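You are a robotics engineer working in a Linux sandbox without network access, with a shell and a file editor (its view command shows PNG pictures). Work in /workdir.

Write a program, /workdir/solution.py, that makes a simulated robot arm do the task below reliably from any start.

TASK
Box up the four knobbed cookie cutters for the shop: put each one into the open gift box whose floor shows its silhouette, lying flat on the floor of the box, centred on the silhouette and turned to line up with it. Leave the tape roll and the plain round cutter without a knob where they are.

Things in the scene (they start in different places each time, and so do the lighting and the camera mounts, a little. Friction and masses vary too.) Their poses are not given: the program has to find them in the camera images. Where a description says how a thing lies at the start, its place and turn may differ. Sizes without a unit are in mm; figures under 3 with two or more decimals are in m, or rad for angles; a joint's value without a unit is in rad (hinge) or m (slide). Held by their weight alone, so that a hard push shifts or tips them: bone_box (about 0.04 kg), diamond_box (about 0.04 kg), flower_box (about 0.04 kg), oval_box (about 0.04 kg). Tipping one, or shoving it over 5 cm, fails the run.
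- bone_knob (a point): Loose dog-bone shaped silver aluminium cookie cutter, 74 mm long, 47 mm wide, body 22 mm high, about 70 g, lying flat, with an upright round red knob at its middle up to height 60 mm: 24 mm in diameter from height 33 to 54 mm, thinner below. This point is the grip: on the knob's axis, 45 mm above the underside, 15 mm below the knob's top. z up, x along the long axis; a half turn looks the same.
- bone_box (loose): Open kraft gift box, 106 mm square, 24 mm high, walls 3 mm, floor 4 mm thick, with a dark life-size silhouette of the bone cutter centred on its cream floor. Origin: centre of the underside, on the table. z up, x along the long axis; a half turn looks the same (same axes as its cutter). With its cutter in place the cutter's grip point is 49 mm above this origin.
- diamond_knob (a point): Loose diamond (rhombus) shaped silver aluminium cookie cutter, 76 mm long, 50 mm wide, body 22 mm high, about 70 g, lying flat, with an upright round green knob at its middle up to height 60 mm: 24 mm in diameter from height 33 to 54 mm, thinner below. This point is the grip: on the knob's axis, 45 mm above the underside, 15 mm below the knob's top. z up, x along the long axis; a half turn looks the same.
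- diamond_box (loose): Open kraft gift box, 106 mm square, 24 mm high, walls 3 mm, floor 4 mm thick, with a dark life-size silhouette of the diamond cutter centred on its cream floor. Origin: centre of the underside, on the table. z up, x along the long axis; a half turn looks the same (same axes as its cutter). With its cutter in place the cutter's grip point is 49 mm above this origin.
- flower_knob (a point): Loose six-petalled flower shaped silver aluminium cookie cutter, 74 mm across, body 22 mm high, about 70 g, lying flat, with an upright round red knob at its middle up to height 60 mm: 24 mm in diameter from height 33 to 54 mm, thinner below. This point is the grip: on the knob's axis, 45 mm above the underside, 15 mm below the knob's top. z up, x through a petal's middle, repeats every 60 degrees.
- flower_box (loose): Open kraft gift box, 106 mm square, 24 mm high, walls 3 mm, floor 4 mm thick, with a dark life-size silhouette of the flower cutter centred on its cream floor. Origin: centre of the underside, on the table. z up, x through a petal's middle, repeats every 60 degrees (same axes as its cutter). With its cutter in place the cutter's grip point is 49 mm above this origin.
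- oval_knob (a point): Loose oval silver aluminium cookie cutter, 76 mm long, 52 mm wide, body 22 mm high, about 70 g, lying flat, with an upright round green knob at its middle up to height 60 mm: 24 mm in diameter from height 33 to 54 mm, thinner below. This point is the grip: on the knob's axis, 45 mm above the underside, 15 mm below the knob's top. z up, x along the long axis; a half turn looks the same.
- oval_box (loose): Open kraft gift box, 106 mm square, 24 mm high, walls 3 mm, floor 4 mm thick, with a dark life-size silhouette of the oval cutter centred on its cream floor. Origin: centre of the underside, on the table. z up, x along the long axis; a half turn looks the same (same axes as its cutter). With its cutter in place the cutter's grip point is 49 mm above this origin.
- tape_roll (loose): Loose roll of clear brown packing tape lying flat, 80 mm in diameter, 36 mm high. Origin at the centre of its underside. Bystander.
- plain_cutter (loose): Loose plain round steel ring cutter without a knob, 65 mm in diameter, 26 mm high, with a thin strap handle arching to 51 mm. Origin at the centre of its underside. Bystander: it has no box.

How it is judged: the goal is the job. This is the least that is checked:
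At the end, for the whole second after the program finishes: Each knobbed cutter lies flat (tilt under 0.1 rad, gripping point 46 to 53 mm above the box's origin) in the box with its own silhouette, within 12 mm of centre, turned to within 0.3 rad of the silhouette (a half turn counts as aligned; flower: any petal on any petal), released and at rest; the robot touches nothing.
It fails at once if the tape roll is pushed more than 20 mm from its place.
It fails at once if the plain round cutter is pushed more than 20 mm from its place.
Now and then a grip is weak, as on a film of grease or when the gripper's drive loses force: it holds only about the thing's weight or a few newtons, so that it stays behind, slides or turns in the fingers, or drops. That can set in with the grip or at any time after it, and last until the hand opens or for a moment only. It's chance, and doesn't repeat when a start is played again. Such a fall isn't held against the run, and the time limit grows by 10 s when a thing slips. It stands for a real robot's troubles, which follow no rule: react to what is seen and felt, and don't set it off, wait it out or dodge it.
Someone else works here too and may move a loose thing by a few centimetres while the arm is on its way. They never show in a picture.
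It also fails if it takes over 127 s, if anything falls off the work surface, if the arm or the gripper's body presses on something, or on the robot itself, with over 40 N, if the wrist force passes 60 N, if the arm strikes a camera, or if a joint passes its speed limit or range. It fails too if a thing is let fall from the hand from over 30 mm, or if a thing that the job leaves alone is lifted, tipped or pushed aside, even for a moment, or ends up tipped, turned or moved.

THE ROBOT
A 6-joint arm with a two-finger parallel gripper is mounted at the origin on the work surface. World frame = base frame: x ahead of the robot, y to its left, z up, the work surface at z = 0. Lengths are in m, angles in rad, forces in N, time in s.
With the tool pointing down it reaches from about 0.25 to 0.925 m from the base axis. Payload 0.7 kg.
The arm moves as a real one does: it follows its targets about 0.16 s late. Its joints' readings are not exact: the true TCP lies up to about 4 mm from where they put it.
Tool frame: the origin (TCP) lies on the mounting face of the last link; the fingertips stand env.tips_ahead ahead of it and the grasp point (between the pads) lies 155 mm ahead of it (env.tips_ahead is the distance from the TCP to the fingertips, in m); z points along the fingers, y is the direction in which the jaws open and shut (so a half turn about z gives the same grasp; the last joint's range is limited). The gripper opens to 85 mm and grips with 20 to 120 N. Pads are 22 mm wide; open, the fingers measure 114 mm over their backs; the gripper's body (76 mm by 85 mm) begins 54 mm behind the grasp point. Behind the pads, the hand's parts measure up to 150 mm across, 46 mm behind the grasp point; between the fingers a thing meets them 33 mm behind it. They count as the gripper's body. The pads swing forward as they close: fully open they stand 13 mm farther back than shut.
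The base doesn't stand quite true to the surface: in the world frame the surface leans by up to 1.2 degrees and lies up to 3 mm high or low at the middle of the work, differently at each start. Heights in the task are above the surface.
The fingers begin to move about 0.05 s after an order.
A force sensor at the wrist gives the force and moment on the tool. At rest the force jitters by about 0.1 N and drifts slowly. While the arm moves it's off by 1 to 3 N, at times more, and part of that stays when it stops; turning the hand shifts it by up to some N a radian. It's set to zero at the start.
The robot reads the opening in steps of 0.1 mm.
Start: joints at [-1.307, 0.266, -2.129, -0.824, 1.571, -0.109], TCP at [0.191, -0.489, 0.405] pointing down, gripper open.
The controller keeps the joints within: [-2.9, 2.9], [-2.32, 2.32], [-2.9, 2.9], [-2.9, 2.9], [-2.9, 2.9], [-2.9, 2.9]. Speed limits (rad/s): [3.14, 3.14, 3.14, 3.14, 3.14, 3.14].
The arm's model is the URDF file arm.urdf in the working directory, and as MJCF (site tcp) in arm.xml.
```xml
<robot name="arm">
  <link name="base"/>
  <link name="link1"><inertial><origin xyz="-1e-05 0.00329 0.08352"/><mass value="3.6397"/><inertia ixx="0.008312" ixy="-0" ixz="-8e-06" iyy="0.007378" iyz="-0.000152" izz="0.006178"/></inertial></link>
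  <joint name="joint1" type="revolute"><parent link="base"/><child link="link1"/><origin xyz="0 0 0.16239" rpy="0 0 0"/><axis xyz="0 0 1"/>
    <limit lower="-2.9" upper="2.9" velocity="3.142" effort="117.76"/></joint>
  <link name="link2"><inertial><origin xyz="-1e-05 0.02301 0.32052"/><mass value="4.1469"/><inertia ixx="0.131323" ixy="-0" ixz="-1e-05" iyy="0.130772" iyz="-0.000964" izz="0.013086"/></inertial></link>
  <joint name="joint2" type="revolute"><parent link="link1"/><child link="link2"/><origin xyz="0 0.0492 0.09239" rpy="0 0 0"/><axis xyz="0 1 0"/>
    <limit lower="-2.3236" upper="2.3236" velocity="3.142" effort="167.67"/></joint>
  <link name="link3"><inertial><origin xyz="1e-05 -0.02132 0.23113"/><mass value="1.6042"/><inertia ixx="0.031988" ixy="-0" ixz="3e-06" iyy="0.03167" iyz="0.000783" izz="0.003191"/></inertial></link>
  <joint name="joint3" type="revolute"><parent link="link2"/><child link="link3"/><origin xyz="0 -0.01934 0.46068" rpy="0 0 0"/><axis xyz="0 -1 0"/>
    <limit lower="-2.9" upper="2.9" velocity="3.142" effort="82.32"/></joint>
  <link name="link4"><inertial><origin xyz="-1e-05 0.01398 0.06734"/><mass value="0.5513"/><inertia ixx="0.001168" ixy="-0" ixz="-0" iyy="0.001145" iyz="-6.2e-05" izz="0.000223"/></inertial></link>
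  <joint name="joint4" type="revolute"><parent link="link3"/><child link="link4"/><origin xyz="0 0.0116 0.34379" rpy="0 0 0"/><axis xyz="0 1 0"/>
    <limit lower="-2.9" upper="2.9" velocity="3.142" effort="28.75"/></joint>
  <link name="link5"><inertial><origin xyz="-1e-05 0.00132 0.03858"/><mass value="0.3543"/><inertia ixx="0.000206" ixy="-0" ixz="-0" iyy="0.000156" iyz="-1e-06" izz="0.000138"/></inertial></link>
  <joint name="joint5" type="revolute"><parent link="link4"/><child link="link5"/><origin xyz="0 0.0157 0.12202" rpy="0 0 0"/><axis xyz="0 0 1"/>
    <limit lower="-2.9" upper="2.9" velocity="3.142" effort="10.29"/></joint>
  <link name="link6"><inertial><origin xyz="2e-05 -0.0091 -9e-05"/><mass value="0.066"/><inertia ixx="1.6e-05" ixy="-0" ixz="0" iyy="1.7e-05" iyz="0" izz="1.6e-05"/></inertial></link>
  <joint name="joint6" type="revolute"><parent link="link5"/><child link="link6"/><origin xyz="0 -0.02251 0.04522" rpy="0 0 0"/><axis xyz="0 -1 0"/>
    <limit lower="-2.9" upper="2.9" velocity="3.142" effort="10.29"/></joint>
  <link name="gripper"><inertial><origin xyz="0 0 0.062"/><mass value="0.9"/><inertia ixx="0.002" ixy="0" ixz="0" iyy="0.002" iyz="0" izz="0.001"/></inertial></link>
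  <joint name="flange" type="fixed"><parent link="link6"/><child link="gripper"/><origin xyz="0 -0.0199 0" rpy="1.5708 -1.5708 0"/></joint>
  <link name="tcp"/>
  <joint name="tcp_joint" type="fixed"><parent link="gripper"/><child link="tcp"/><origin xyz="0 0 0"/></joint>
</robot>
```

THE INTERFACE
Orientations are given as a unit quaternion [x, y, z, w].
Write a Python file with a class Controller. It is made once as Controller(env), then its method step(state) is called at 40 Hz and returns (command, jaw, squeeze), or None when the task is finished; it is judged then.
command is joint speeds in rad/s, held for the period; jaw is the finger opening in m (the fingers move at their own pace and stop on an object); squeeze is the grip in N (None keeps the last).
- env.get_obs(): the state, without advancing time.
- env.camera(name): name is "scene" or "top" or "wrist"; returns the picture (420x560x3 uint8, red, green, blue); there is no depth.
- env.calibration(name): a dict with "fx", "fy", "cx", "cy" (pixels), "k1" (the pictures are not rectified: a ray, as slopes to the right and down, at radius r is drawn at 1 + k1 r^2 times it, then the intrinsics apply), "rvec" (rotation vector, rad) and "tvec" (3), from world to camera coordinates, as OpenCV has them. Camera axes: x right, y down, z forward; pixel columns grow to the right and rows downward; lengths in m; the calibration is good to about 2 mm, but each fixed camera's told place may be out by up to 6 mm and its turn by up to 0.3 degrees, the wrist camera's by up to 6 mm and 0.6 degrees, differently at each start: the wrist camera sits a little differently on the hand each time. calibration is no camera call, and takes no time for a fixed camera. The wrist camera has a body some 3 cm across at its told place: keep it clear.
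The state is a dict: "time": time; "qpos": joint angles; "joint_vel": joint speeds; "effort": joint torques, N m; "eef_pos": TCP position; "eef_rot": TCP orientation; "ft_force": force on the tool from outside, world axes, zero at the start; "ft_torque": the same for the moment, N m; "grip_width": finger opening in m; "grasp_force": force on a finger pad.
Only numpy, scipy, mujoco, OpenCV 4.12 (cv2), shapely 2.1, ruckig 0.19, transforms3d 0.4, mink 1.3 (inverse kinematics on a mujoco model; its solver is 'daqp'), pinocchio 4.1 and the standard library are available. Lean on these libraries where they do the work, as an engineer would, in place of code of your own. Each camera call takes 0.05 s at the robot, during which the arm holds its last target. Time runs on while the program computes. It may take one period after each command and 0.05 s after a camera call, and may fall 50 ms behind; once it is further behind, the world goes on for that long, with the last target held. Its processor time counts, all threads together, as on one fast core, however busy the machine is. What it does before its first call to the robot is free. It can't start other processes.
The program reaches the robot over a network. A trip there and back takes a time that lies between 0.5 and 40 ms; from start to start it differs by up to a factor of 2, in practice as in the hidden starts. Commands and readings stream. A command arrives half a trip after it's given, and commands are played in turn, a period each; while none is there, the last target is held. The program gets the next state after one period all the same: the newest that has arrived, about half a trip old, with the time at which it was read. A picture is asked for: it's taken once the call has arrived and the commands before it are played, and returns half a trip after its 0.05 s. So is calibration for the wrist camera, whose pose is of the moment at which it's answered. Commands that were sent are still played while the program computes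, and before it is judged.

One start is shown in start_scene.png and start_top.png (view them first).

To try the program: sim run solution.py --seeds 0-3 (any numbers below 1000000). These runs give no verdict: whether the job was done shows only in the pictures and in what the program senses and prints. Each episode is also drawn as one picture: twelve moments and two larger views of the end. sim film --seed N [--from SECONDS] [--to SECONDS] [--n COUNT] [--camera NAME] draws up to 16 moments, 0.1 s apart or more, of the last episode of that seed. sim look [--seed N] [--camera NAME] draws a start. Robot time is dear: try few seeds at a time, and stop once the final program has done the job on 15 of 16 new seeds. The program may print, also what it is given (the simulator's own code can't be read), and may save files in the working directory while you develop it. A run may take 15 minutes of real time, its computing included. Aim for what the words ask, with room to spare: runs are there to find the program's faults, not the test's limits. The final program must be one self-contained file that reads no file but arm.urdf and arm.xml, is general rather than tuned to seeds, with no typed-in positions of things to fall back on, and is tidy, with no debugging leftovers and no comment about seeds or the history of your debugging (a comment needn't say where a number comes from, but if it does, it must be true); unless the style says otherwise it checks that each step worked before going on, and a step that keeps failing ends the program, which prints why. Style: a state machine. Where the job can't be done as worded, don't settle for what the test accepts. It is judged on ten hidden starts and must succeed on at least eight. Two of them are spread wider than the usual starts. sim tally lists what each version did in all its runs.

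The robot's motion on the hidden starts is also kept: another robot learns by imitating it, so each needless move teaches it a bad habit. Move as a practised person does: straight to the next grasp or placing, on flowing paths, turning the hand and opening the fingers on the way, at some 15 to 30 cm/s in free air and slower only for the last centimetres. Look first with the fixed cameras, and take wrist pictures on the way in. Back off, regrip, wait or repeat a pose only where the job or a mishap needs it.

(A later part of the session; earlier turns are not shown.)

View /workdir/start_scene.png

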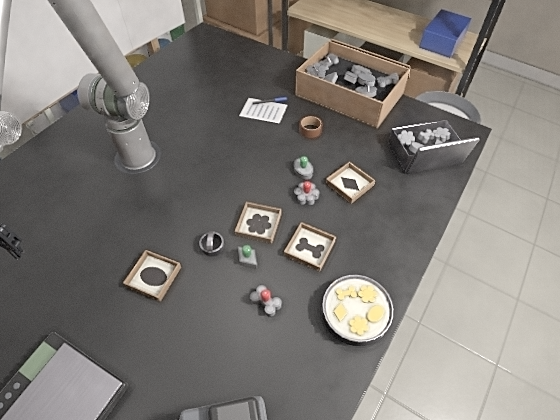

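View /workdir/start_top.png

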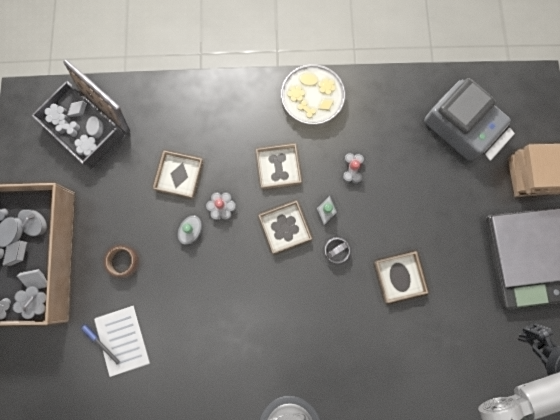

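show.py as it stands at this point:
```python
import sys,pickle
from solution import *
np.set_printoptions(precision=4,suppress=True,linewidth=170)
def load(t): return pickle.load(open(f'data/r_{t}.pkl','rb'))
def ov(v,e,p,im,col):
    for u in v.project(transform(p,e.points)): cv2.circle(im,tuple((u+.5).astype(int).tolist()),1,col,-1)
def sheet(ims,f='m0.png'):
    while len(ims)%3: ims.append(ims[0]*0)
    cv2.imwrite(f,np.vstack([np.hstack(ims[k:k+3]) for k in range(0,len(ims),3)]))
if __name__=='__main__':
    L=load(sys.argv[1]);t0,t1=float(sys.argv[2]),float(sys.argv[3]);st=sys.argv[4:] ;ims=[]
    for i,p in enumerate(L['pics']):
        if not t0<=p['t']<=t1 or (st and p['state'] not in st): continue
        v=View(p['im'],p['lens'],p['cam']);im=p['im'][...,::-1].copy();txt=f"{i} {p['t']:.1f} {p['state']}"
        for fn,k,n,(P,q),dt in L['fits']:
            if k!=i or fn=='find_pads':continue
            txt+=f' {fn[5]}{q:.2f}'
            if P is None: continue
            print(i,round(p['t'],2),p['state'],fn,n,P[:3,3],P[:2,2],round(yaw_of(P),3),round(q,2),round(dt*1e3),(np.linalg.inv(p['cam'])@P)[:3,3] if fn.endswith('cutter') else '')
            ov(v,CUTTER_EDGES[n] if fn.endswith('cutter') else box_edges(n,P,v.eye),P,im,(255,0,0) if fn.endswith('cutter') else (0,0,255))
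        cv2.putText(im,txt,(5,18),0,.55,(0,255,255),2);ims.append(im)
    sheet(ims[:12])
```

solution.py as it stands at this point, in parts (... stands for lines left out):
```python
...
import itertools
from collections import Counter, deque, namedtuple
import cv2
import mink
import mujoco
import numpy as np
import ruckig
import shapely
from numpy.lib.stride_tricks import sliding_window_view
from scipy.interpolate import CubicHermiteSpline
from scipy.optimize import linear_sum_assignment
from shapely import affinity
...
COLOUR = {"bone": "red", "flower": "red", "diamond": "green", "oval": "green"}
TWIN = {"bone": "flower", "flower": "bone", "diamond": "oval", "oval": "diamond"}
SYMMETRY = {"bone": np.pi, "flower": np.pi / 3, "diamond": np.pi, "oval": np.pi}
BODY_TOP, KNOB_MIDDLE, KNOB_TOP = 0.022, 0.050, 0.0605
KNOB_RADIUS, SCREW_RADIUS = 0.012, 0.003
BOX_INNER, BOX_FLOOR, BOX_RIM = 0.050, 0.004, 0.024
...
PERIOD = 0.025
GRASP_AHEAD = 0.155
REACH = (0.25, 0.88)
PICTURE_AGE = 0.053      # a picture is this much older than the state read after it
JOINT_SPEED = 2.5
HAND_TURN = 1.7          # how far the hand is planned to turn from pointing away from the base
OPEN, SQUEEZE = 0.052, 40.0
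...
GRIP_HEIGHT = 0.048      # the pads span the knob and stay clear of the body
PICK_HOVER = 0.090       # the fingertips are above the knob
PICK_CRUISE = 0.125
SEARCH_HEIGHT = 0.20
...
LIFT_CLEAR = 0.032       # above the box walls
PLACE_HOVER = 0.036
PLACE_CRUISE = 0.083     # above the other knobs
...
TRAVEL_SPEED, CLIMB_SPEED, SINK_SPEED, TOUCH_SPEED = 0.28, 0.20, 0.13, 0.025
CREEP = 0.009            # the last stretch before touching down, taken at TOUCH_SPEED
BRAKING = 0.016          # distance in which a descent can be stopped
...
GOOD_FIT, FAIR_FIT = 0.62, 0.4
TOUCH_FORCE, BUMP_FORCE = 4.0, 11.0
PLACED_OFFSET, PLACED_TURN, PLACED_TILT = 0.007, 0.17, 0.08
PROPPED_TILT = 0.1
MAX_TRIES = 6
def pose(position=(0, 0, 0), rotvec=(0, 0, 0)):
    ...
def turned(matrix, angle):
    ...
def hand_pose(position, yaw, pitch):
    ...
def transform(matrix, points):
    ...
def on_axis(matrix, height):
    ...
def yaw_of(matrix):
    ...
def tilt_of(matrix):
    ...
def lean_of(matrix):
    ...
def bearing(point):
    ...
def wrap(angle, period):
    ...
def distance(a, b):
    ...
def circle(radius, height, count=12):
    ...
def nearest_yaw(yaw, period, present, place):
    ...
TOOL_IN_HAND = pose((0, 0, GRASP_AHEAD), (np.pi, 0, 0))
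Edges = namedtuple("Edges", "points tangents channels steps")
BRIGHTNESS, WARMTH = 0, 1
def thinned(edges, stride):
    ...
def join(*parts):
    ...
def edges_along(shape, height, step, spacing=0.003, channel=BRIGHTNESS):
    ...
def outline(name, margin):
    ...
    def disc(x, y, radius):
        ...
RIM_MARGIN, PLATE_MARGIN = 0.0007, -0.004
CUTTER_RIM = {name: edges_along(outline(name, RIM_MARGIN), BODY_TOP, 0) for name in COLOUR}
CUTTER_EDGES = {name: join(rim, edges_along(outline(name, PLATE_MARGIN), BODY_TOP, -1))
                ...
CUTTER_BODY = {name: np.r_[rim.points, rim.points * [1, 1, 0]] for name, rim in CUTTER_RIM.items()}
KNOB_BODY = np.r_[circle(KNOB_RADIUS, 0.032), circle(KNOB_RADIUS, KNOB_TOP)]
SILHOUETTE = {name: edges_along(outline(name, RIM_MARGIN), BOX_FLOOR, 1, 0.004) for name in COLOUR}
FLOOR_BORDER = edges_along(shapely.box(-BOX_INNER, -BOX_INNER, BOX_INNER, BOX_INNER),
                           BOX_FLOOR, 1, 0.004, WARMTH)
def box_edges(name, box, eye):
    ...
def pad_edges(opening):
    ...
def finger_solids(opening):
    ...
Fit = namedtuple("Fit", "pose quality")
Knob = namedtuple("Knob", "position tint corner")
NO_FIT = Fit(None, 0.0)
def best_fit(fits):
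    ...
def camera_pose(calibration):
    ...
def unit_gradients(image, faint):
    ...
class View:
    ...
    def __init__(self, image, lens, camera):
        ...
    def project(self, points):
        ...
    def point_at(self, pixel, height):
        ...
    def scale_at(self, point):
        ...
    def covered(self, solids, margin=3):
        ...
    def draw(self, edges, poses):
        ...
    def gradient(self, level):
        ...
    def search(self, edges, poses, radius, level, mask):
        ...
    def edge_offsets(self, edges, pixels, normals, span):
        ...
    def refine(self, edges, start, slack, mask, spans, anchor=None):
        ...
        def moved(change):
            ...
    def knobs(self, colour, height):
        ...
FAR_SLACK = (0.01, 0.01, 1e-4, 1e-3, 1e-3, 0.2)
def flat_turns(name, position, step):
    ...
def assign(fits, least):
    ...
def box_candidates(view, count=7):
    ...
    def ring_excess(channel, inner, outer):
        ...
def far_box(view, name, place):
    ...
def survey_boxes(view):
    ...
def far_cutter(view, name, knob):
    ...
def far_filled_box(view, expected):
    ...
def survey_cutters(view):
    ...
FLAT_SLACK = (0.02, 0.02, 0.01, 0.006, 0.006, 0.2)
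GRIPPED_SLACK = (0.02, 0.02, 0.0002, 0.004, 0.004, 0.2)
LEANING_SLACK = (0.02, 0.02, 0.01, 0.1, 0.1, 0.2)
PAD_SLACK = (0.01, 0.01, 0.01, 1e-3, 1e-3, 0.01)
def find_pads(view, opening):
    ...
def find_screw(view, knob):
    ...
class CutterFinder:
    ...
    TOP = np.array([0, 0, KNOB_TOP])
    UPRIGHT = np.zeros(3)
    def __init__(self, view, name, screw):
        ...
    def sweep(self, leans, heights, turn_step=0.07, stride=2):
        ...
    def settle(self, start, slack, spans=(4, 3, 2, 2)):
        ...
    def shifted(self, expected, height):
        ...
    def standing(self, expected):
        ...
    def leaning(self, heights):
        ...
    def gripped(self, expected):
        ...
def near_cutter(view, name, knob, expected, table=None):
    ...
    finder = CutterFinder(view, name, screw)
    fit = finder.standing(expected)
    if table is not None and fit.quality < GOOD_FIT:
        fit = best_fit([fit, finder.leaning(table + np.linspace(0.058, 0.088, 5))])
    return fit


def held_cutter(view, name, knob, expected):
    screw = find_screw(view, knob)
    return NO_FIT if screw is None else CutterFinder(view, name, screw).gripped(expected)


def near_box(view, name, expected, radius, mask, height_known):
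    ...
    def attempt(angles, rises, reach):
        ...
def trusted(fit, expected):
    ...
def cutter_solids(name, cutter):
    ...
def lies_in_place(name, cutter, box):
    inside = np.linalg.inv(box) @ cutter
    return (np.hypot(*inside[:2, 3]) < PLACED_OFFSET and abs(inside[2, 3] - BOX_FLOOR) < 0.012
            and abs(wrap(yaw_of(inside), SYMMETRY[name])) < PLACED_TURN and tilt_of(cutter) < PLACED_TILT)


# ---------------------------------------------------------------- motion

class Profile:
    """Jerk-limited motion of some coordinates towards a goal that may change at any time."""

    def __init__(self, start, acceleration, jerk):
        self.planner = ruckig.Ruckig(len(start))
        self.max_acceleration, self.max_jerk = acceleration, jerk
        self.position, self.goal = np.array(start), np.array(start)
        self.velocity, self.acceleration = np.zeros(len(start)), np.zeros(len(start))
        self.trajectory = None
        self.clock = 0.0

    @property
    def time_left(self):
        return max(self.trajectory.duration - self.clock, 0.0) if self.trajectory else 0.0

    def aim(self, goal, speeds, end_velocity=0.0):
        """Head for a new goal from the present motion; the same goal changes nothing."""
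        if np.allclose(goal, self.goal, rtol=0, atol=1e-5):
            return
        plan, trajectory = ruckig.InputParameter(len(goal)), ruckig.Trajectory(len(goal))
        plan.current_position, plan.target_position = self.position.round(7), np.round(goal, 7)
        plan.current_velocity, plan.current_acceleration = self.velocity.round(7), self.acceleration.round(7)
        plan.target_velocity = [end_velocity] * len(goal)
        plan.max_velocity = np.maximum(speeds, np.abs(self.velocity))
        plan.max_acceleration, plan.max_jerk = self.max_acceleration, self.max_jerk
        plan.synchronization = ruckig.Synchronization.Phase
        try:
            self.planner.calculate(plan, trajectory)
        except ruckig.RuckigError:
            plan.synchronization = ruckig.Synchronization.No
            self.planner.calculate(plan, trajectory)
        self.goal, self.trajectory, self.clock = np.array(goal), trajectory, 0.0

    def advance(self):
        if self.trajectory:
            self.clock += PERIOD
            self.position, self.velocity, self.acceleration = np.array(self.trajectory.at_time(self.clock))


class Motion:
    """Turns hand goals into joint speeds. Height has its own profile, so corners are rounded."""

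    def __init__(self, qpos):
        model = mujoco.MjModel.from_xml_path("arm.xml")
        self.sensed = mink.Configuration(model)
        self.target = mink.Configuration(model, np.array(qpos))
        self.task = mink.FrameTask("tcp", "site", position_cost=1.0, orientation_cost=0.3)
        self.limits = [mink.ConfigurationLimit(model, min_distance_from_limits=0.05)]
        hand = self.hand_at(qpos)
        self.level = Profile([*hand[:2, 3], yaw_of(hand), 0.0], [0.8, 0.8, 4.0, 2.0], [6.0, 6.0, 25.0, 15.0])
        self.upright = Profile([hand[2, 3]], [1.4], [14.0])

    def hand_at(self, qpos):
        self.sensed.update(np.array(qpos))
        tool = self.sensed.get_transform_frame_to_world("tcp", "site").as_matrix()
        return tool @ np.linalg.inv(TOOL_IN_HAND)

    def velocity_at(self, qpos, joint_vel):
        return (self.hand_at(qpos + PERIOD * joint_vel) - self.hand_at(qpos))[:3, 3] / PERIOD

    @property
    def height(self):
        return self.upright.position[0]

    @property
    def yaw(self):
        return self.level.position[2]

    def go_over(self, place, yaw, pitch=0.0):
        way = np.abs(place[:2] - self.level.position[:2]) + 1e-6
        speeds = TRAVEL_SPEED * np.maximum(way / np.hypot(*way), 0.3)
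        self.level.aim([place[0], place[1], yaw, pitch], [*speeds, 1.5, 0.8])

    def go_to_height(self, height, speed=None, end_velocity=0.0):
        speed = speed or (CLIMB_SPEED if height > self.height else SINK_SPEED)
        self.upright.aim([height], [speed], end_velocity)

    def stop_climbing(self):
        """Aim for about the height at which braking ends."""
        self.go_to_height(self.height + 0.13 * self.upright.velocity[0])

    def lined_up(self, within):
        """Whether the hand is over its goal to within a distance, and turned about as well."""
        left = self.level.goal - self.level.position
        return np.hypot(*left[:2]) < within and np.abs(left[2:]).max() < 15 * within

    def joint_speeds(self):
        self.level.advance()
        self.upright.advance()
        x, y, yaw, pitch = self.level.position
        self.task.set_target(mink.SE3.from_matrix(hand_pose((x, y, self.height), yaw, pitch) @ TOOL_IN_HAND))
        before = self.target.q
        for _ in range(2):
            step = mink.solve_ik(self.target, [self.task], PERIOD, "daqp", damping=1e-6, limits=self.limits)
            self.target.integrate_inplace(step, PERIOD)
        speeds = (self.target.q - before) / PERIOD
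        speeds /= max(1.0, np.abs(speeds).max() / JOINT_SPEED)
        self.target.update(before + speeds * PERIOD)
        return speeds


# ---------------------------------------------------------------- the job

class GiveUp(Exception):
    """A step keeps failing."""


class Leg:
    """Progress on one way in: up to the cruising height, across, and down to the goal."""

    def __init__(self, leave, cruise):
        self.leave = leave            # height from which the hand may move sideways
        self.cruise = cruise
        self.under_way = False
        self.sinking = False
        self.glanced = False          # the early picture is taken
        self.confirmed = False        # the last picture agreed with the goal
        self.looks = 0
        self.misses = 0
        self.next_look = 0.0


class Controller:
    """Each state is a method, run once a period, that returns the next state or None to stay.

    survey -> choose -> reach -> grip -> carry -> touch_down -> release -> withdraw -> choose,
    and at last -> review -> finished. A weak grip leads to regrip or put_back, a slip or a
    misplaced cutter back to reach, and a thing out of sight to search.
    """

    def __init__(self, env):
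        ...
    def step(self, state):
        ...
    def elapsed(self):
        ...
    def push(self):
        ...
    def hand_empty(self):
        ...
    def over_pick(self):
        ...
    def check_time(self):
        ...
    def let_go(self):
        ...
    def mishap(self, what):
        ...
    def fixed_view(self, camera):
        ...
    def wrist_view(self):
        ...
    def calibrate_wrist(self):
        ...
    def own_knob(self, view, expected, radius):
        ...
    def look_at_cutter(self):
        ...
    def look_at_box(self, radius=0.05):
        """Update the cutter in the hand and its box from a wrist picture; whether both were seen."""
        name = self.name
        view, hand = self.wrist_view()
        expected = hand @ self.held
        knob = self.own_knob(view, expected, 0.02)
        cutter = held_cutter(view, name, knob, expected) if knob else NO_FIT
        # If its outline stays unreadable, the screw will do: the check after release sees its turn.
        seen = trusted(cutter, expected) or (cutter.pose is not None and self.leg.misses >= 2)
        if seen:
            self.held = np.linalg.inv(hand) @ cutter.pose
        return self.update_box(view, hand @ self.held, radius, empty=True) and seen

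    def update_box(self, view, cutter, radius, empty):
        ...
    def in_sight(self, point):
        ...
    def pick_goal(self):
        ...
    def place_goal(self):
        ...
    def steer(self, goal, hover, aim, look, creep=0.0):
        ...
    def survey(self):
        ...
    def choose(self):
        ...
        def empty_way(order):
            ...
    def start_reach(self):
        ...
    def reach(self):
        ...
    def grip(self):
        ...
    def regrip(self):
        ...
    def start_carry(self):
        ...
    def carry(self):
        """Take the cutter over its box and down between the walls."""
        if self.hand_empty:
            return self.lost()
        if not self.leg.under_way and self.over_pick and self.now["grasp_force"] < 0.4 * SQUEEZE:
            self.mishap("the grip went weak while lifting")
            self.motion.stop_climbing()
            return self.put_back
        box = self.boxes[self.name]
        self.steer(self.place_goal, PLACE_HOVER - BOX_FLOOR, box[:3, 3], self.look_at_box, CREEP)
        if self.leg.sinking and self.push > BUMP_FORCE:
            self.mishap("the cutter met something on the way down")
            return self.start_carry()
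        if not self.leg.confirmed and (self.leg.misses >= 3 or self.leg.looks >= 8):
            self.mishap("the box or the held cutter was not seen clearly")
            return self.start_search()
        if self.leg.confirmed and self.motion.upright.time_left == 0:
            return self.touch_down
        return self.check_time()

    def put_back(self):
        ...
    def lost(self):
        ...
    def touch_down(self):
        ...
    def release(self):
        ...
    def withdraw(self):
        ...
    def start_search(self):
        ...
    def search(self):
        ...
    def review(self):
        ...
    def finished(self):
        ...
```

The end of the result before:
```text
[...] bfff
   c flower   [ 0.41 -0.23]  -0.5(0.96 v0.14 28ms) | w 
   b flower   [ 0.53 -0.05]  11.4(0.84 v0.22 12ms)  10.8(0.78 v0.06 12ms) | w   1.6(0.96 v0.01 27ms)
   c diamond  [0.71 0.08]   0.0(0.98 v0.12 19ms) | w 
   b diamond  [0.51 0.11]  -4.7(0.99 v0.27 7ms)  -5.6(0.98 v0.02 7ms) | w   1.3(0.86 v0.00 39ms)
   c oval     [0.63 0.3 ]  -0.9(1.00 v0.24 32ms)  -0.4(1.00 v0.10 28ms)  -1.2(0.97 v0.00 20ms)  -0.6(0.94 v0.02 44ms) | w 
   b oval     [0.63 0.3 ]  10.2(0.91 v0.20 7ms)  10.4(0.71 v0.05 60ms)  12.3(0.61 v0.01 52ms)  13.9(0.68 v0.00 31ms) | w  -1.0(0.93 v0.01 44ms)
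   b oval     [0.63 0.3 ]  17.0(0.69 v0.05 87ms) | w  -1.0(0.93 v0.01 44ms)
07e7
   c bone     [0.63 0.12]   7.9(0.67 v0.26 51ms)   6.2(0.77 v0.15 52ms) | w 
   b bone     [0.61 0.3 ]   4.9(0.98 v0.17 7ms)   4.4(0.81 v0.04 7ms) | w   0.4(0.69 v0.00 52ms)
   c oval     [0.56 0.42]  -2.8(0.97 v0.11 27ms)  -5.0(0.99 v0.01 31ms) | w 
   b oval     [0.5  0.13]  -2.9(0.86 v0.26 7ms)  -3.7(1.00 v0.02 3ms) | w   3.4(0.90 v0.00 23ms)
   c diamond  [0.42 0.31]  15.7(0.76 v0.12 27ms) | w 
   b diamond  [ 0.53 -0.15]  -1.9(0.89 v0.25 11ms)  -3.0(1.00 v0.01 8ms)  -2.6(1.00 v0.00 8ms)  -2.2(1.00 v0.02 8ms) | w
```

```bash
cd /workdir && cat > t12.py <<'E'
from show import *
import solution as S
# contact height against box fits, for several silhouette margins
R=[]
for t in sys.argv[1:]:
  L=load(t);log=L['log'];m=L['pics'][0]['cam']
  for j in range(1,len(log)):
    if log[j]['state']=='release' and log[j-1]['state']=='touch_down':
      n=log[j]['name'];tt=log[j]['st']['time']
      ks=[k for k,p in enumerate(L['pics']) if p['t']<tt and p['state']=='carry'];k=ks[-1];p=L['pics'][k]
      F={f[0]:f[3] for f in L['fits'] if f[1]==k}
      if 'held_cutter' not in F or F['held_cutter'][0] is None: continue
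      hand=p['cam']@np.linalg.inv(m);held=np.linalg.inv(hand)@F['held_cutter'][0]
      f=[l['st']['ft_force'][2] for l in log[j-14:j]];
      if f[-1]-np.median(f)<3: continue
      zc=(log[j-2]['hand']@held)[2,3]-.004
      R.append((n,(zc-F['near_box'][0][2,3])*1e3))
for n in COLOUR: print(n,np.array([r[1] for r in R if r[0]==n]).round(1))
print(np.median([r[1] for r in R]))
E
python3 t12.py d8da 660e c875 809f 25af 9727 f9b4 3c14 8a36 635f fa24 b562 d9a4 211e 61be aa27
cat > t13.py <<'E'
from show import *
# edge offsets (mm) of silhouette and border when the box is held at the contact height
import collections
R=collections.defaultdict(list)
for t in sys.argv[1:]:
  L=load(t);log=L['log'];m=L['pics'][0]['cam']
  for j in range(1,len(log)):
    if log[j]['state']=='release' and log[j-1]['state']=='touch_down':
      n=log[j]['name'];tt=log[j]['st']['time']
      ks=[k for k,p in enumerate(L['pics']) if p['t']<tt and p['state']=='carry'];k=ks[-1];p=L['pics'][k]
      F={f[0]:f[3] for f in L['fits'] if f[1]==k}
      if 'held_cutter' not in F or F['held_cutter'][0] is None: continue
      hand=p['cam']@np.linalg.inv(m);held=np.linalg.inv(hand)@F['held_cutter'][0]
      zc=(log[j-2]['hand']@held)[2,3]-.004
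      v=View(p['im'],p['lens'],p['cam']);v.hidden=v.covered([transform(hand,s) for s in finger_solids(p['w'])]);mask=v.covered(cutter_solids(n,F['held_cutter'][0]))
      B=F['near_box'][0]
      for lab,e in(('sil',SILHOUETTE[n]),('bor',box_edges(None,B,v.eye))):
        b=v.refine(e,B,(.02,.02,.01,.001,.001,.2),mask,(6,4,3,3));R[lab,n].append((b.pose[2,3]-zc)*1e3)
for k in sorted(R):print(k,np.array(R[k]).round(0),np.median(R[k]).round(1))
E
python3 t13.py d8da 660e c875 809f 25af 9727 f9b4 3c14 8a36 635f fa24 b562 d9a4 211e 61be aa27
```

```text
bone [ 2.1  0.9 -0.1]
flower [ 3.1  2.7 -1.3]
diamond [8.5 3.1 4. ]
oval [3.  2.  1.5]
2.374750507993553
('bor', 'bone') [-3. -2. -2.] -2.2
('bor', 'diamond') [-9. -3. -4.] -3.5
('bor', 'flower') [-3. -2.  1.] -2.1
('bor', 'oval') [-2. -1.  0.] -1.4
('sil', 'bone') [-4. -1. -2.] -1.6
('sil', 'diamond') [ -9.  -1. -12.] -9.3
('sil', 'flower') [-4. -3. -1.] -3.0
('sil', 'oval') [-2. -2. -2.] -1.9
```

```bash
cd /workdir && cat > t14.py <<'E'
from show import *
np.set_printoptions(precision=1,linewidth=220)
for t in sys.argv[1:]:
  L=load(t);log=L['log'];m=L['pics'][0]['cam']
  for j in range(1,len(log)-12):
    if log[j]['state']=='release' and log[j-1]['state']=='touch_down':
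      n=log[j]['name'];tt=log[j]['st']['time']
      ks=[k for k,p in enumerate(L['pics']) if p['t']<tt and p['state']=='carry'];k=ks[-1];p=L['pics'][k]
      F={f[0]:f[3] for f in L['fits'] if f[1]==k}
      C=F.get('held_cutter',F.get('near_cutter'))[0]
      if C is None: continue
      hand=p['cam']@np.linalg.inv(m);held=np.linalg.inv(hand)@C
      z=np.array([(l['hand']@held)[2,3]-.004-F['near_box'][0][2,3] for l in log[j-4:j+6]])*1e3
      f=np.array([l['st']['ft_force'][2] for l in log[j-4:j+6]])-np.median([l['st']['ft_force'][2] for l in log[j-14:j]])
      print(t,n.ljust(8),z,f)
E
python3 t14.py fa24 b562 d9a4 211e 61be aa27 bfff 07e7
```

```text
fa24 bone     [5.8 5.1 4.5 3.9 3.8 3.7 3.6 2.8 1.8 0.7] [-0.7  0.2 -0.1  8.  18.4 23.8 21.6  0.9  2.1  0.7]
fa24 oval     [ 3.3  2.5  1.8  1.2  1.1  1.2  1.1  0.4 -0.6 -1.6] [ 0.4 -0.  -0.   5.3 14.7 13.9 11.7  1.5  1.6  0.9]
fa24 flower   [ 3.3  2.7  2.1  1.5  1.4  1.5  1.3  0.6 -0.4 -1.5] [-0.1 -0.2 -0.5 12.9 17.7 17.3 15.2  0.5  1.1 -0.6]
fa24 diamond  [ 0.7  0.  -0.7 -0.8 -0.8 -0.9 -1.  -1.9 -3.  -4.2] [-0.5  0.2  2.  23.2 25.8 34.1 31.1  0.4  1.4  0.4]
b562 flower   [ 4.8  4.1  3.5  2.9  2.8  2.8  2.6  1.7  0.8 -0.2] [ 0.7  0.4  0.6  6.1 14.7 14.6  4.1  0.3  0.1 -0.1]
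b562 bone     [5.8 5.1 4.5 4.  3.9 3.8 3.6 2.6 1.5 0.6] [ 0.2  0.1 -0.1 12.1 16.5 21.1  3.9 -0.2  0.3  0.7]
b562 oval     [ 3.1  2.5  1.8  1.3  1.3  1.3  1.1  0.2 -0.7 -1.7] [-0.5 -0.9 -0.1  8.9 13.7 14.2  4.1  0.3  1.2  1.2]
b562 diamond  [9.1 8.5 7.9 7.5 7.4 7.4 7.2 6.5 5.6 4.8] [ 0.3  0.2  0.5  9.1 10.5 10.3  6.1  1.5  1.6  1.2]
d9a4 bone     [5.3 4.7 4.  3.5 3.4 3.3 3.2 2.4 1.4 0.4] [ 0.2  0.5  0.6 10.  16.  19.7 17.4  0.2  1.   0.1]
d9a4 oval     [ 2.6  1.9  1.3  1.2  1.2  1.1  1.1  0.3 -0.7 -1.9] [-0.4  0.3  3.2 11.4 11.8 14.7 12.5  0.2  1.4  0.2]
d9a4 flower   [ 3.5  2.8  2.1  1.7  1.6  1.5  1.4  0.5 -0.5 -1.6] [ 0.  -0.3 -0.  12.3 15.4 22.1 18.7 -0.5  0.4 -0.3]
d9a4 diamond  [ 3.7  3.   2.4  2.3  2.3  2.2  2.2  1.4  0.4 -0.8] [-0.1  0.3  3.4 13.9 13.2 16.8 13.5  1.2  1.8  0.9]
211e diamond  [10.1  9.2  8.5  8.1  8.1  8.1  8.   7.4  6.5  5.5] [-0.6  0.  -0.4 13.6 12.1 13.3  9.   0.3  0.1 -0.1]
211e flower   [ 4.4  3.7  3.1  2.6  2.6  2.6  2.5  1.7  0.8 -0.3] [-0.   0.1  0.1 11.5 14.1 14.9 12.5  0.9  1.4  1.2]
211e oval     [ 4.3  3.6  3.   2.4  2.4  2.3  2.3  1.4  0.4 -0.6] [-0.3 -0.2 -0.  13.6 23.  25.2 22.9 -0.3  0.8  0.5]
211e bone     [ 3.2  2.7  2.1  1.6  1.5  1.5  1.4  0.8 -0.2 -1.2] [-0.4 -0.1  0.1  6.9 14.8 14.4 11.1  0.4 -0.2  0.1]
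61be diamond  [ 4.3  3.7  3.1  2.7  2.6  2.6  2.4  1.5  0.5 -0.4] [-0.3 -0.1  0.5  9.  12.1 14.3  6.3  0.3  1.1  1. ]
61be bone     [ 2.3  1.6  0.9  0.2  0.1  0.1 -0.2 -1.2 -2.3 -3.2] [-0.5  0.1 -0.   6.1 24.5 27.1  7.5  1.   0.6  0.6]
61be flower   [ 3.9  3.3  2.7  2.2  2.   2.   1.8  0.9 -0.1 -1. ] [ 0.2  0.6  0.7  7.2 14.1 16.3  5.6  1.4  1.7  0.8]
61be oval     [ 3.3  2.6  2.   1.8  1.8  1.8  1.6  0.6 -0.4 -1.4] [ 0.2 -0.4  3.3 12.8 12.8 16.8  4.2  0.7  1.3  1.6]
aa27 bone     [ 1.2  0.6 -0.1 -0.5 -0.5 -0.5 -0.6 -1.4 -2.4 -3.5] [ 0.4  0.4  0.5 13.7 17.  21.2 18.   0.4  2.   1. ]
aa27 flower   [ 0.  -0.6 -1.3 -1.7 -1.7 -1.7 -1.8 -2.5 -3.5 -4.5] [ 0.1 -0.4  0.4  6.8 10.8 13.2 11.4  0.1  0.9 -0.2]
aa27 diamond  [5.4 4.7 4.  3.4 3.3 3.3 3.2 2.6 1.7 0.7] [ 0.4  0.2  0.2  5.4 11.9 12.   9.2  0.8  0.6  0.2]
aa27 oval     [ 2.8  2.2  1.5  1.3  1.3  1.3  1.2  0.4 -0.6 -1.7] [ 0.4  0.1  0.4 11.5 12.7 17.2 15.1  0.4  1.5 -0.1]
bfff flower   [-3.2 -3.8 -4.5 -5.1 -5.7 -6.2 -6.6 -6.9 -7.1 -7.2] [-0.3 -0.5 -0.3 -0.9 -0.5 -0.5 -0.1  0.1  0.2  0. ]
bfff diamond  [5.3 4.6 4.  3.5 3.5 3.5 3.4 2.5 1.5 0.4] [ 0.   0.  -0.5 14.2 18.9 23.3 20.1  0.1  1.3  0.2]
bfff oval     [-3.3 -3.9 -4.5 -5.2 -5.7 -6.2 -6.7 -6.9 -7.  -7. ] [0.2 0.6 0.  0.1 0.8 0.5 0.8 0.9 0.5 0.5]
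bfff oval     [-3.2 -3.8 -4.5 -5.1 -5.7 -6.3 -6.7 -7.  -7.2 -7.2] [ 0.5 -0.   0.2  0.   0.4  0.2  0.7  0.9  0.9  0.9]
bfff oval     [-3.4 -4.  -4.7 -5.3 -5.9 -6.4 -6.8 -7.1 -7.2 -7.2] [-0.1  0.3  0.1  0.1 -0.4 -0.6 -0.7  0.1  0.1  0.4]
bfff oval     [-3.2 -3.8 -4.5 -5.1 -5.7 -6.2 -6.7 -7.  -7.2 -7.2] [ 0.1 -0.   0.3  0.8  0.6  0.2  0.4  0.9  0.9  0.7]
bfff oval     [-3.2 -3.9 -4.5 -5.2 -5.8 -6.3 -6.7 -7.  -7.2 -7.2] [-0.  -0.4  0.3 -0.4 -0.4 -0.3 -0.7  0.   0.1 -0.1]
bfff oval     [-3.5 -4.2 -4.8 -5.4 -6.  -6.5 -6.9 -7.1 -7.3 -7.2] [ 0.2  0.1 -0.  -0.1  0.  -0.4 -0.2  0.5  0.5  0.8]
07e7 bone     [-3.2 -3.8 -4.5 -5.  -5.2 -5.3 -5.4 -5.7 -6.1 -6.4] [ 0.1  0.8  0.1  4.3  9.2 11.1  6.1  0.2  0.5 -0.1]
07e7 oval     [ 3.6  2.9  2.2  1.7  1.4  1.3  1.2  0.4 -0.6 -1.6] [ 0.  -0.   0.   5.1  9.1 23.9 16.9  0.5  1.8 -0. ]
```

```bash
cd /workdir && cat > t15.py <<'E'
from show import *
import time
def nb(view,name,expected,radius,mask,zs):
    edges = thinned(box_edges(name, expected, view.eye), 2)
    slack = (0.02, 0.02, zs, 0.003, 0.003, 0.2)
    def attempt(angles, reach):
        fit = view.search(edges, [turned(expected,a) for a in angles], reach, 2, mask)
        return view.refine(box_edges(name, fit.pose, view.eye), fit.pose, slack, mask, (10,8,6,4,3,3))
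    fit = attempt((-0.06, 0.0, 0.06), 0.014)
    return fit if fit.quality > 0.75 else best_fit([fit, attempt(np.linspace(-0.6, 0.6, 13), radius)])
np.set_printoptions(precision=1,linewidth=220)
for zs in (.0003,.0006,.002):
 print('slack',zs);E=[]
 for t in sys.argv[1:]:
  L=load(t);m=L['pics'][0]['cam']
  for i,p in enumerate(L['pics'][:30]):
    if p['state']!='carry':continue
    F={f[0]:f[3] for f in L['fits'] if f[1]==i};C=F.get('held_cutter',F.get('near_cutter'))
    if C is None or C[0] is None or 'near_box' not in F: continue
    n=p['name'];W=[f[3][0] for f in L['fits'] if f[0]=='near_cutter' and f[2]==n and L['pics'][f[1]]['state']=='withdraw' and f[1]>i and f[3][0] is not None]
    if not W: continue
    zt=W[0][2,3]-.004
    hand=p['cam']@np.linalg.inv(m);v=View(p['im'],p['lens'],p['cam']);v.hidden=v.covered([transform(hand,s) for s in finger_solids(p['w'])]);mask=v.covered(cutter_solids(n,C[0]))
    r=[]
    for dz in(-.012,-.006,0,.006,.012):
      e=pose([*p['boxes'][n][:2,3],zt+dz],(0,0,yaw_of(p['boxes'][n])));f=nb(v,n,e,.05,mask,zs);r.append([*(f.pose[:3,3]-[*F['near_box'][0][:2,3],zt])*1e3,f.quality])
    r=np.array(r);E.append(r)
    if (np.abs(r[1:4,2]+2).max()>4.5 or t=='bfff') and zs==.0006: print(t,i,n.ljust(8),r[:,2],np.hypot(r[:,0],r[:,1]),(r[:,3]*100).round())
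 E=np.array(E);print(' z med',np.median(E[:,:,2],0),'sd',E[:,:,2].std(0),'q min',E[:,:,3].min(0)*100,'q<.62',(E[:,:,3]<.62).sum(0),len(E))
E
python3 t15.py 3c14 8a36 635f fa24 b562 d9a4 211e 61be aa27 bfff 07e7
```

```text
slack 0.0003
 z med [-11.7  -5.7  -0.3   5.8  11.8] sd [0.3 0.3 0.2 0.3 0.2] q min [35.6 64.6 70.7 44.1 33.8] q<.62 [16  0  0 11 15] 87
slack 0.0006
3c14 4 bone     [-8.8 -4.5 -1.5  2.7  9.5] [2.6 0.7 0.8 2.8 5.7] [91. 98. 98. 85. 61.]
3c14 5 bone     [-9.9 -5.2 -1.8  4.8  9.7] [0.6 0.2 0.6 1.7 2.3] [91. 97. 89. 67. 82.]
3c14 9 oval     [-11.5  -5.2  -0.8   5.6  11.5] [1.7 0.3 0.8 4.4 4. ] [63. 87. 89. 60. 74.]
3c14 10 oval     [-10.8  -4.5  -1.4   4.8  11.5] [1.3 0.3 0.4 1.9 3.8] [83. 98. 96. 74. 63.]
3c14 14 flower   [-8.1 -4.2 -2.2  2.9 11. ] [0.9 0.2 0.2 1.8 4.5] [93. 97. 97. 77. 68.]
3c14 15 flower   [-9.8 -5.5 -2.   5.  11.2] [1.  0.2 0.3 1.6 2.2] [90. 96. 93. 61. 72.]
3c14 18 diamond  [-10.4  -6.   -0.5   5.7  11.5] [1.4 0.1 2.5 6.  7.9] [83. 91. 76. 55. 45.]
3c14 19 diamond  [-8.8 -5.4 -2.   4.4 10.7] [0.7 0.1 1.  2.1 5.7] [96. 96. 93. 78. 75.]
8a36 3 oval     [-10.8  -5.    0.2   4.6  10.7] [5.4 2.8 0.1 2.2 5.1] [ 81. 100.  94.  91.  79.]
8a36 4 oval     [-9.7 -5.5 -2.4  5.3 11.9] [1.  0.4 0.  1.7 2.1] [94. 93. 95. 69. 68.]
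8a36 9 flower   [-10.7  -4.9  -1.3   5.2  11.9] [1.7 0.6 0.1 1.5 2.6] [80. 96. 95. 66. 85.]
8a36 15 diamond  [-8.6 -4.9 -2.   4.2 10.4] [0.9 0.2 0.6 1.7 2.6] [95. 98. 96. 74. 77.]
8a36 20 bone     [-10.4  -3.8  -1.3   3.9  11.5] [0.9 0.3 0.1 0.8 1.5] [78. 98. 98. 79. 73.]
635f 5 bone     [-10.9  -3.6   0.    4.   10.7] [2.6 0.6 0.2 1.  2.4] [58. 99. 94. 89. 62.]
635f 8 oval     [-11.6  -5.3   0.1   6.2  11.9] [6.7 4.  2.  0.6 2.9] [64. 72. 86. 84. 84.]
635f 9 oval     [-11.2  -4.5  -0.9   5.2  11.1] [3.9 2.3 1.5 0.7 1.6] [75. 89. 92. 75. 70.]
635f 13 diamond  [-10.1  -4.   -1.3   3.7  10.3] [1.1 0.2 0.3 1.5 2.4] [68. 91. 96. 72. 75.]
635f 16 flower   [-10.7  -5.4  -1.1   4.6  10.9] [3.7 0.7 1.6 4.9 8.8] [89. 98. 99. 84. 68.]
635f 17 flower   [-11.   -5.1  -0.5   4.8  11.5] [0.7 0.2 0.4 1.  1.3] [84. 94. 95. 84. 72.]
fa24 4 bone     [-11.2  -6.   -0.4   5.6  11.7] [1.6 0.3 2.6 5.2 7.8] [81. 83. 72. 74. 69.]
fa24 5 bone     [-8.8 -6.2 -3.2  3.9 10.5] [0.3 0.1 0.7 1.8 3.2] [94. 95. 93. 52. 64.]
fa24 9 oval     [-10.1  -5.3  -1.2   4.3  10.9] [0.6 0.3 0.5 1.4 2.1] [91. 99. 88. 75. 59.]
fa24 13 flower   [-9.2 -3.5 -0.   6.5  9.1] [3.4 1.4 2.6 6.3 7.6] [83. 82. 80. 83. 82.]
fa24 14 flower   [-10.5  -4.7  -1.7   4.8  11.1] [0.8 0.3 0.3 1.5 2.6] [ 81. 100.  98.  73.  61.]
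fa24 18 diamond  [-11.2  -4.8   0.6   6.   10.9] [3.4 2.9 0.5 2.  3.3] [77. 97. 89. 73. 65.]
fa24 19 diamond  [-9.3 -5.2 -2.6  3.6 12.4] [2.1 1.2 0.5 0.3 0.8] [95. 96. 95. 65. 68.]
b562 3 flower   [-10.6  -5.2  -1.    4.9  11. ] [3.1 0.8 0.9 3.4 5.7] [95. 99. 98. 76. 83.]
b562 4 flower   [-10.8  -5.7  -1.6   5.2  11.9] [0.7 0.3 0.2 0.6 0.8] [86. 99. 94. 79. 74.]
b562 8 bone     [-11.   -5.5  -0.6   5.   11.3] [2.7 0.7 1.1 3.3 5.6] [83. 96. 95. 82. 66.]
b562 9 bone     [-10.6  -4.9  -1.8   5.   12.6] [0.5 0.2 0.3 0.5 0.6] [ 79. 100. 100.  71.  78.]
b562 13 oval     [-11.9  -5.1  -0.5   5.7  11.7] [2.  0.7 0.3 1.5 2.7] [78. 84. 92. 75. 87.]
b562 14 oval     [-11.2  -4.5  -1.1   5.4  10.8] [1.8 0.7 0.2 2.  2.8] [71. 88. 89. 80. 90.]
b562 18 diamond  [-11.3  -6.4  -0.4   5.6  11.8] [0.9 3.5 2.1 6.6 8.1] [85. 84. 75. 84. 82.]
b562 19 diamond  [-10.4  -7.6  -1.4   4.6  11.7] [0.5 0.1 1.5 2.8 5. ] [95. 98. 78. 63. 55.]
d9a4 4 bone     [-11.5  -5.6  -1.3   5.2  11.8] [2.1 0.8 0.5 5.4 6.9] [68. 78. 87. 77. 74.]
d9a4 5 bone     [-11.3  -4.5  -0.2   4.7  11.4] [0.5 0.1 0.6 1.5 2.1] [73. 88. 96. 87. 73.]
d9a4 10 oval     [-10.7  -4.   -0.8   4.2  10.6] [0.5 0.1 0.3 1.4 2.2] [69. 89. 97. 84. 70.]
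d9a4 13 flower   [-9.3 -3.9 -0.3  3.8 10. ] [4.8 1.7 0.4 3.1 6.9] [ 78. 100.  99.  91.  72.]
d9a4 14 flower   [-10.8  -4.   -0.9   4.8  11.5] [0.9 0.2 0.1 1.1 2.2] [66. 96. 98. 79. 74.]
d9a4 19 diamond  [-9.2 -4.  -1.4  3.2 10.2] [0.4 0.1 0.5 1.4 1.9] [73. 96. 96. 74. 63.]
211e 3 diamond  [-10.   -6.2  -0.9   3.9   9.3] [1.6 0.3 2.  3.8 6. ] [89. 94. 80. 72. 74.]
211e 4 diamond  [-9.3 -6.  -2.9  4.2 11.4] [0.9 0.1 0.4 1.1 2.1] [99. 98. 91. 68. 53.]
211e 7 flower   [-11.2  -5.5  -0.4   5.7  11.8] [3.3 1.  1.  3.1 5. ] [87. 88. 93. 83. 82.]
211e 8 flower   [-10.8  -5.   -1.2   4.9  10.1] [1.7 0.5 0.2 1.2 2.1] [85. 98. 96. 80. 76.]
211e 12 oval     [-11.7  -5.3  -0.5   6.1  11.6] [2.2 0.7 0.5 2.2 3.7] [83. 96. 93. 80. 89.]
211e 13 oval     [-10.8  -4.8  -0.8   4.8  10.8] [1.8 0.5 0.3 1.4 2.4] [87. 99. 98. 89. 84.]
211e 17 bone     [-9.9 -4.2 -0.2  3.4  9.1] [2.  0.3 0.9 1.7 3.5] [84. 87. 85. 73. 70.]
211e 18 bone     [-9.7 -5.2 -2.2  4.2 11.4] [0.7 0.2 0.2 0.8 1.4] [83. 97. 94. 71. 66.]
61be 4 diamond  [-9.8 -4.  -1.8  3.6 11.5] [1.1 0.2 0.2 1.  2.3] [68. 92. 91. 68. 72.]
61be 8 bone     [-11.5  -5.7  -0.1   5.4  11.8] [3.9 1.8 0.3 2.4 5. ] [89. 92. 96. 94. 77.]
61be 9 bone     [-12.   -5.5  -0.7   5.6  10.8] [2.2 0.8 0.1 1.5 2.5] [83. 93. 93. 87. 84.]
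61be 13 flower   [-9.1 -4.6 -1.3  3.3 10.3] [3.5 0.9 0.9 3.3 8.4] [99. 97. 97. 91. 75.]
61be 14 flower   [-11.   -4.8  -1.    4.6  11.1] [1.8 0.5 0.2 0.9 2.1] [74. 98. 95. 74. 74.]
61be 19 oval     [-10.9  -4.2  -0.9   4.7  11.3] [0.6 0.4 0.4 0.8 1.2] [78. 94. 93. 81. 72.]
aa27 4 bone     [-11.7  -5.6   0.2   5.7  11.7] [1.8 0.9 0.1 1.  1.9] [78. 82. 87. 85. 81.]
aa27 5 bone     [-10.7  -4.3  -1.4   4.8  11. ] [2.3 0.6 0.1 0.9 1.6] [72. 92. 93. 72. 80.]
aa27 8 flower   [-8.4 -3.2 -0.8  7.   9.9] [2.3 0.9 0.3 4.9 6.1] [77. 93. 88. 77. 83.]
aa27 9 flower   [-10.8  -4.   -0.6   5.   10.7] [0.9 0.5 0.2 0.8 1.4] [78. 97. 95. 78. 73.]
aa27 12 diamond  [-11.1  -5.2  -1.5   2.9  10. ] [2.3 0.8 0.5 1.3 2.3] [77. 90. 89. 84. 76.]
aa27 13 diamond  [-9.2 -4.2 -1.4  3.7 10.9] [0.9 0.1 0.3 1.  2.1] [71. 98. 91. 68. 63.]
aa27 18 oval     [-10.7  -3.4  -0.2   3.7  10.2] [1.5 0.1 0.2 0.6 1.9] [60. 83. 83. 80. 85.]
bfff 3 flower   [-11.5  -5.6   0.2   6.3  12.2] [11.8  9.4  6.1  2.7  0.3] [93. 95. 60. 79. 82.]
bfff 4 flower   [-11.6  -5.   -0.2   6.   11.2] [5.7 4.2 3.2 1.6 0.5] [69. 89. 93. 88. 83.]
bfff 7 diamond  [-9.9 -4.4 -0.8  3.9 11.3] [4.6 1.3 0.7 3.1 5.5] [ 86.  99. 100.  96.  77.]
bfff 8 diamond  [-9.4 -4.4 -2.4  3.4 12.1] [0.8 0.4 0.1 0.3 0.3] [ 73.  98. 100.  75.  81.]
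bfff 12 oval     [-12.   -6.    0.1   6.1  12.1] [7.4 5.8 4.2 2.5 0.8] [82. 82. 82. 88. 93.]
bfff 13 oval     [-11.6  -4.8  -0.2   5.5  11.1] [5.7 4.5 3.8 2.5 1.4] [65. 87. 94. 79. 91.]
bfff 17 oval     [-11.6  -4.3  -2.    5.   11.8] [10.6 11.2 11.1 11.8 12.9] [69. 98. 95. 79. 78.]
bfff 18 oval     [-10.7  -3.7  -1.1   4.8  11. ] [4.7 3.9 3.6 2.4 1.3] [60. 94. 95. 92. 82.]
bfff 22 oval     [-11.3  -4.2  -1.6   4.8  11.3] [11.  11.5 11.4 12.  12.5] [61. 97. 97. 79. 63.]
bfff 23 oval     [-11.2  -4.   -1.1   4.9  10.9] [6.  4.4 4.  2.7 1.7] [70. 96. 98. 93. 86.]
bfff 27 oval     [-11.   -4.3  -1.8   5.   11.3] [11.4 11.8 11.8 12.2 12.2] [57. 96. 96. 79. 63.]
bfff 28 oval     [-11.1  -3.9  -1.1   4.9  10.6] [6.2 4.7 4.3 3.  2. ] [73. 96. 96. 94. 85.]
bfff 29 oval     [-10.7  -4.1  -0.8   5.   11.3] [11.4 10.   9.6  9.6 10. ] [73. 97. 97. 85. 90.]
07e7 4 bone     [-11.8  -5.8   0.3   6.2  11.5] [5.9 5.8 2.  0.4 0.8] [86. 90. 89. 98. 90.]
07e7 5 bone     [-11.5  -4.8  -0.8   5.5  12. ] [2.4 1.7 1.2 0.3 0.4] [73. 94. 94. 78. 74.]
07e7 9 oval     [-9.9 -4.6  0.1  4.9 11.7] [5.8 1.3 0.8 2.3 6.3] [79. 83. 87. 84. 74.]
07e7 10 oval     [-10.7  -5.1  -1.7   4.7  11.6] [0.6 0.3 0.2 0.6 0.9] [ 84. 100.  97.  81.  67.]
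 z med [-10.7  -4.8  -1.1   4.8  11.1] sd [1.5 0.9 0.8 1.4 1.4] q min [56.5 71.8 60.3 52.  35.3] q<.62 [ 5  0  1  4 10] 87
slack 0.002
 z med [-3.7 -3.  -2.4 -1.4  0.4] sd [1.9 1.6 2.  3.4 4.7] q min [76.1 80.  75.4 64.3 57.1] q<.62 [0 0 0 0 3] 87
```

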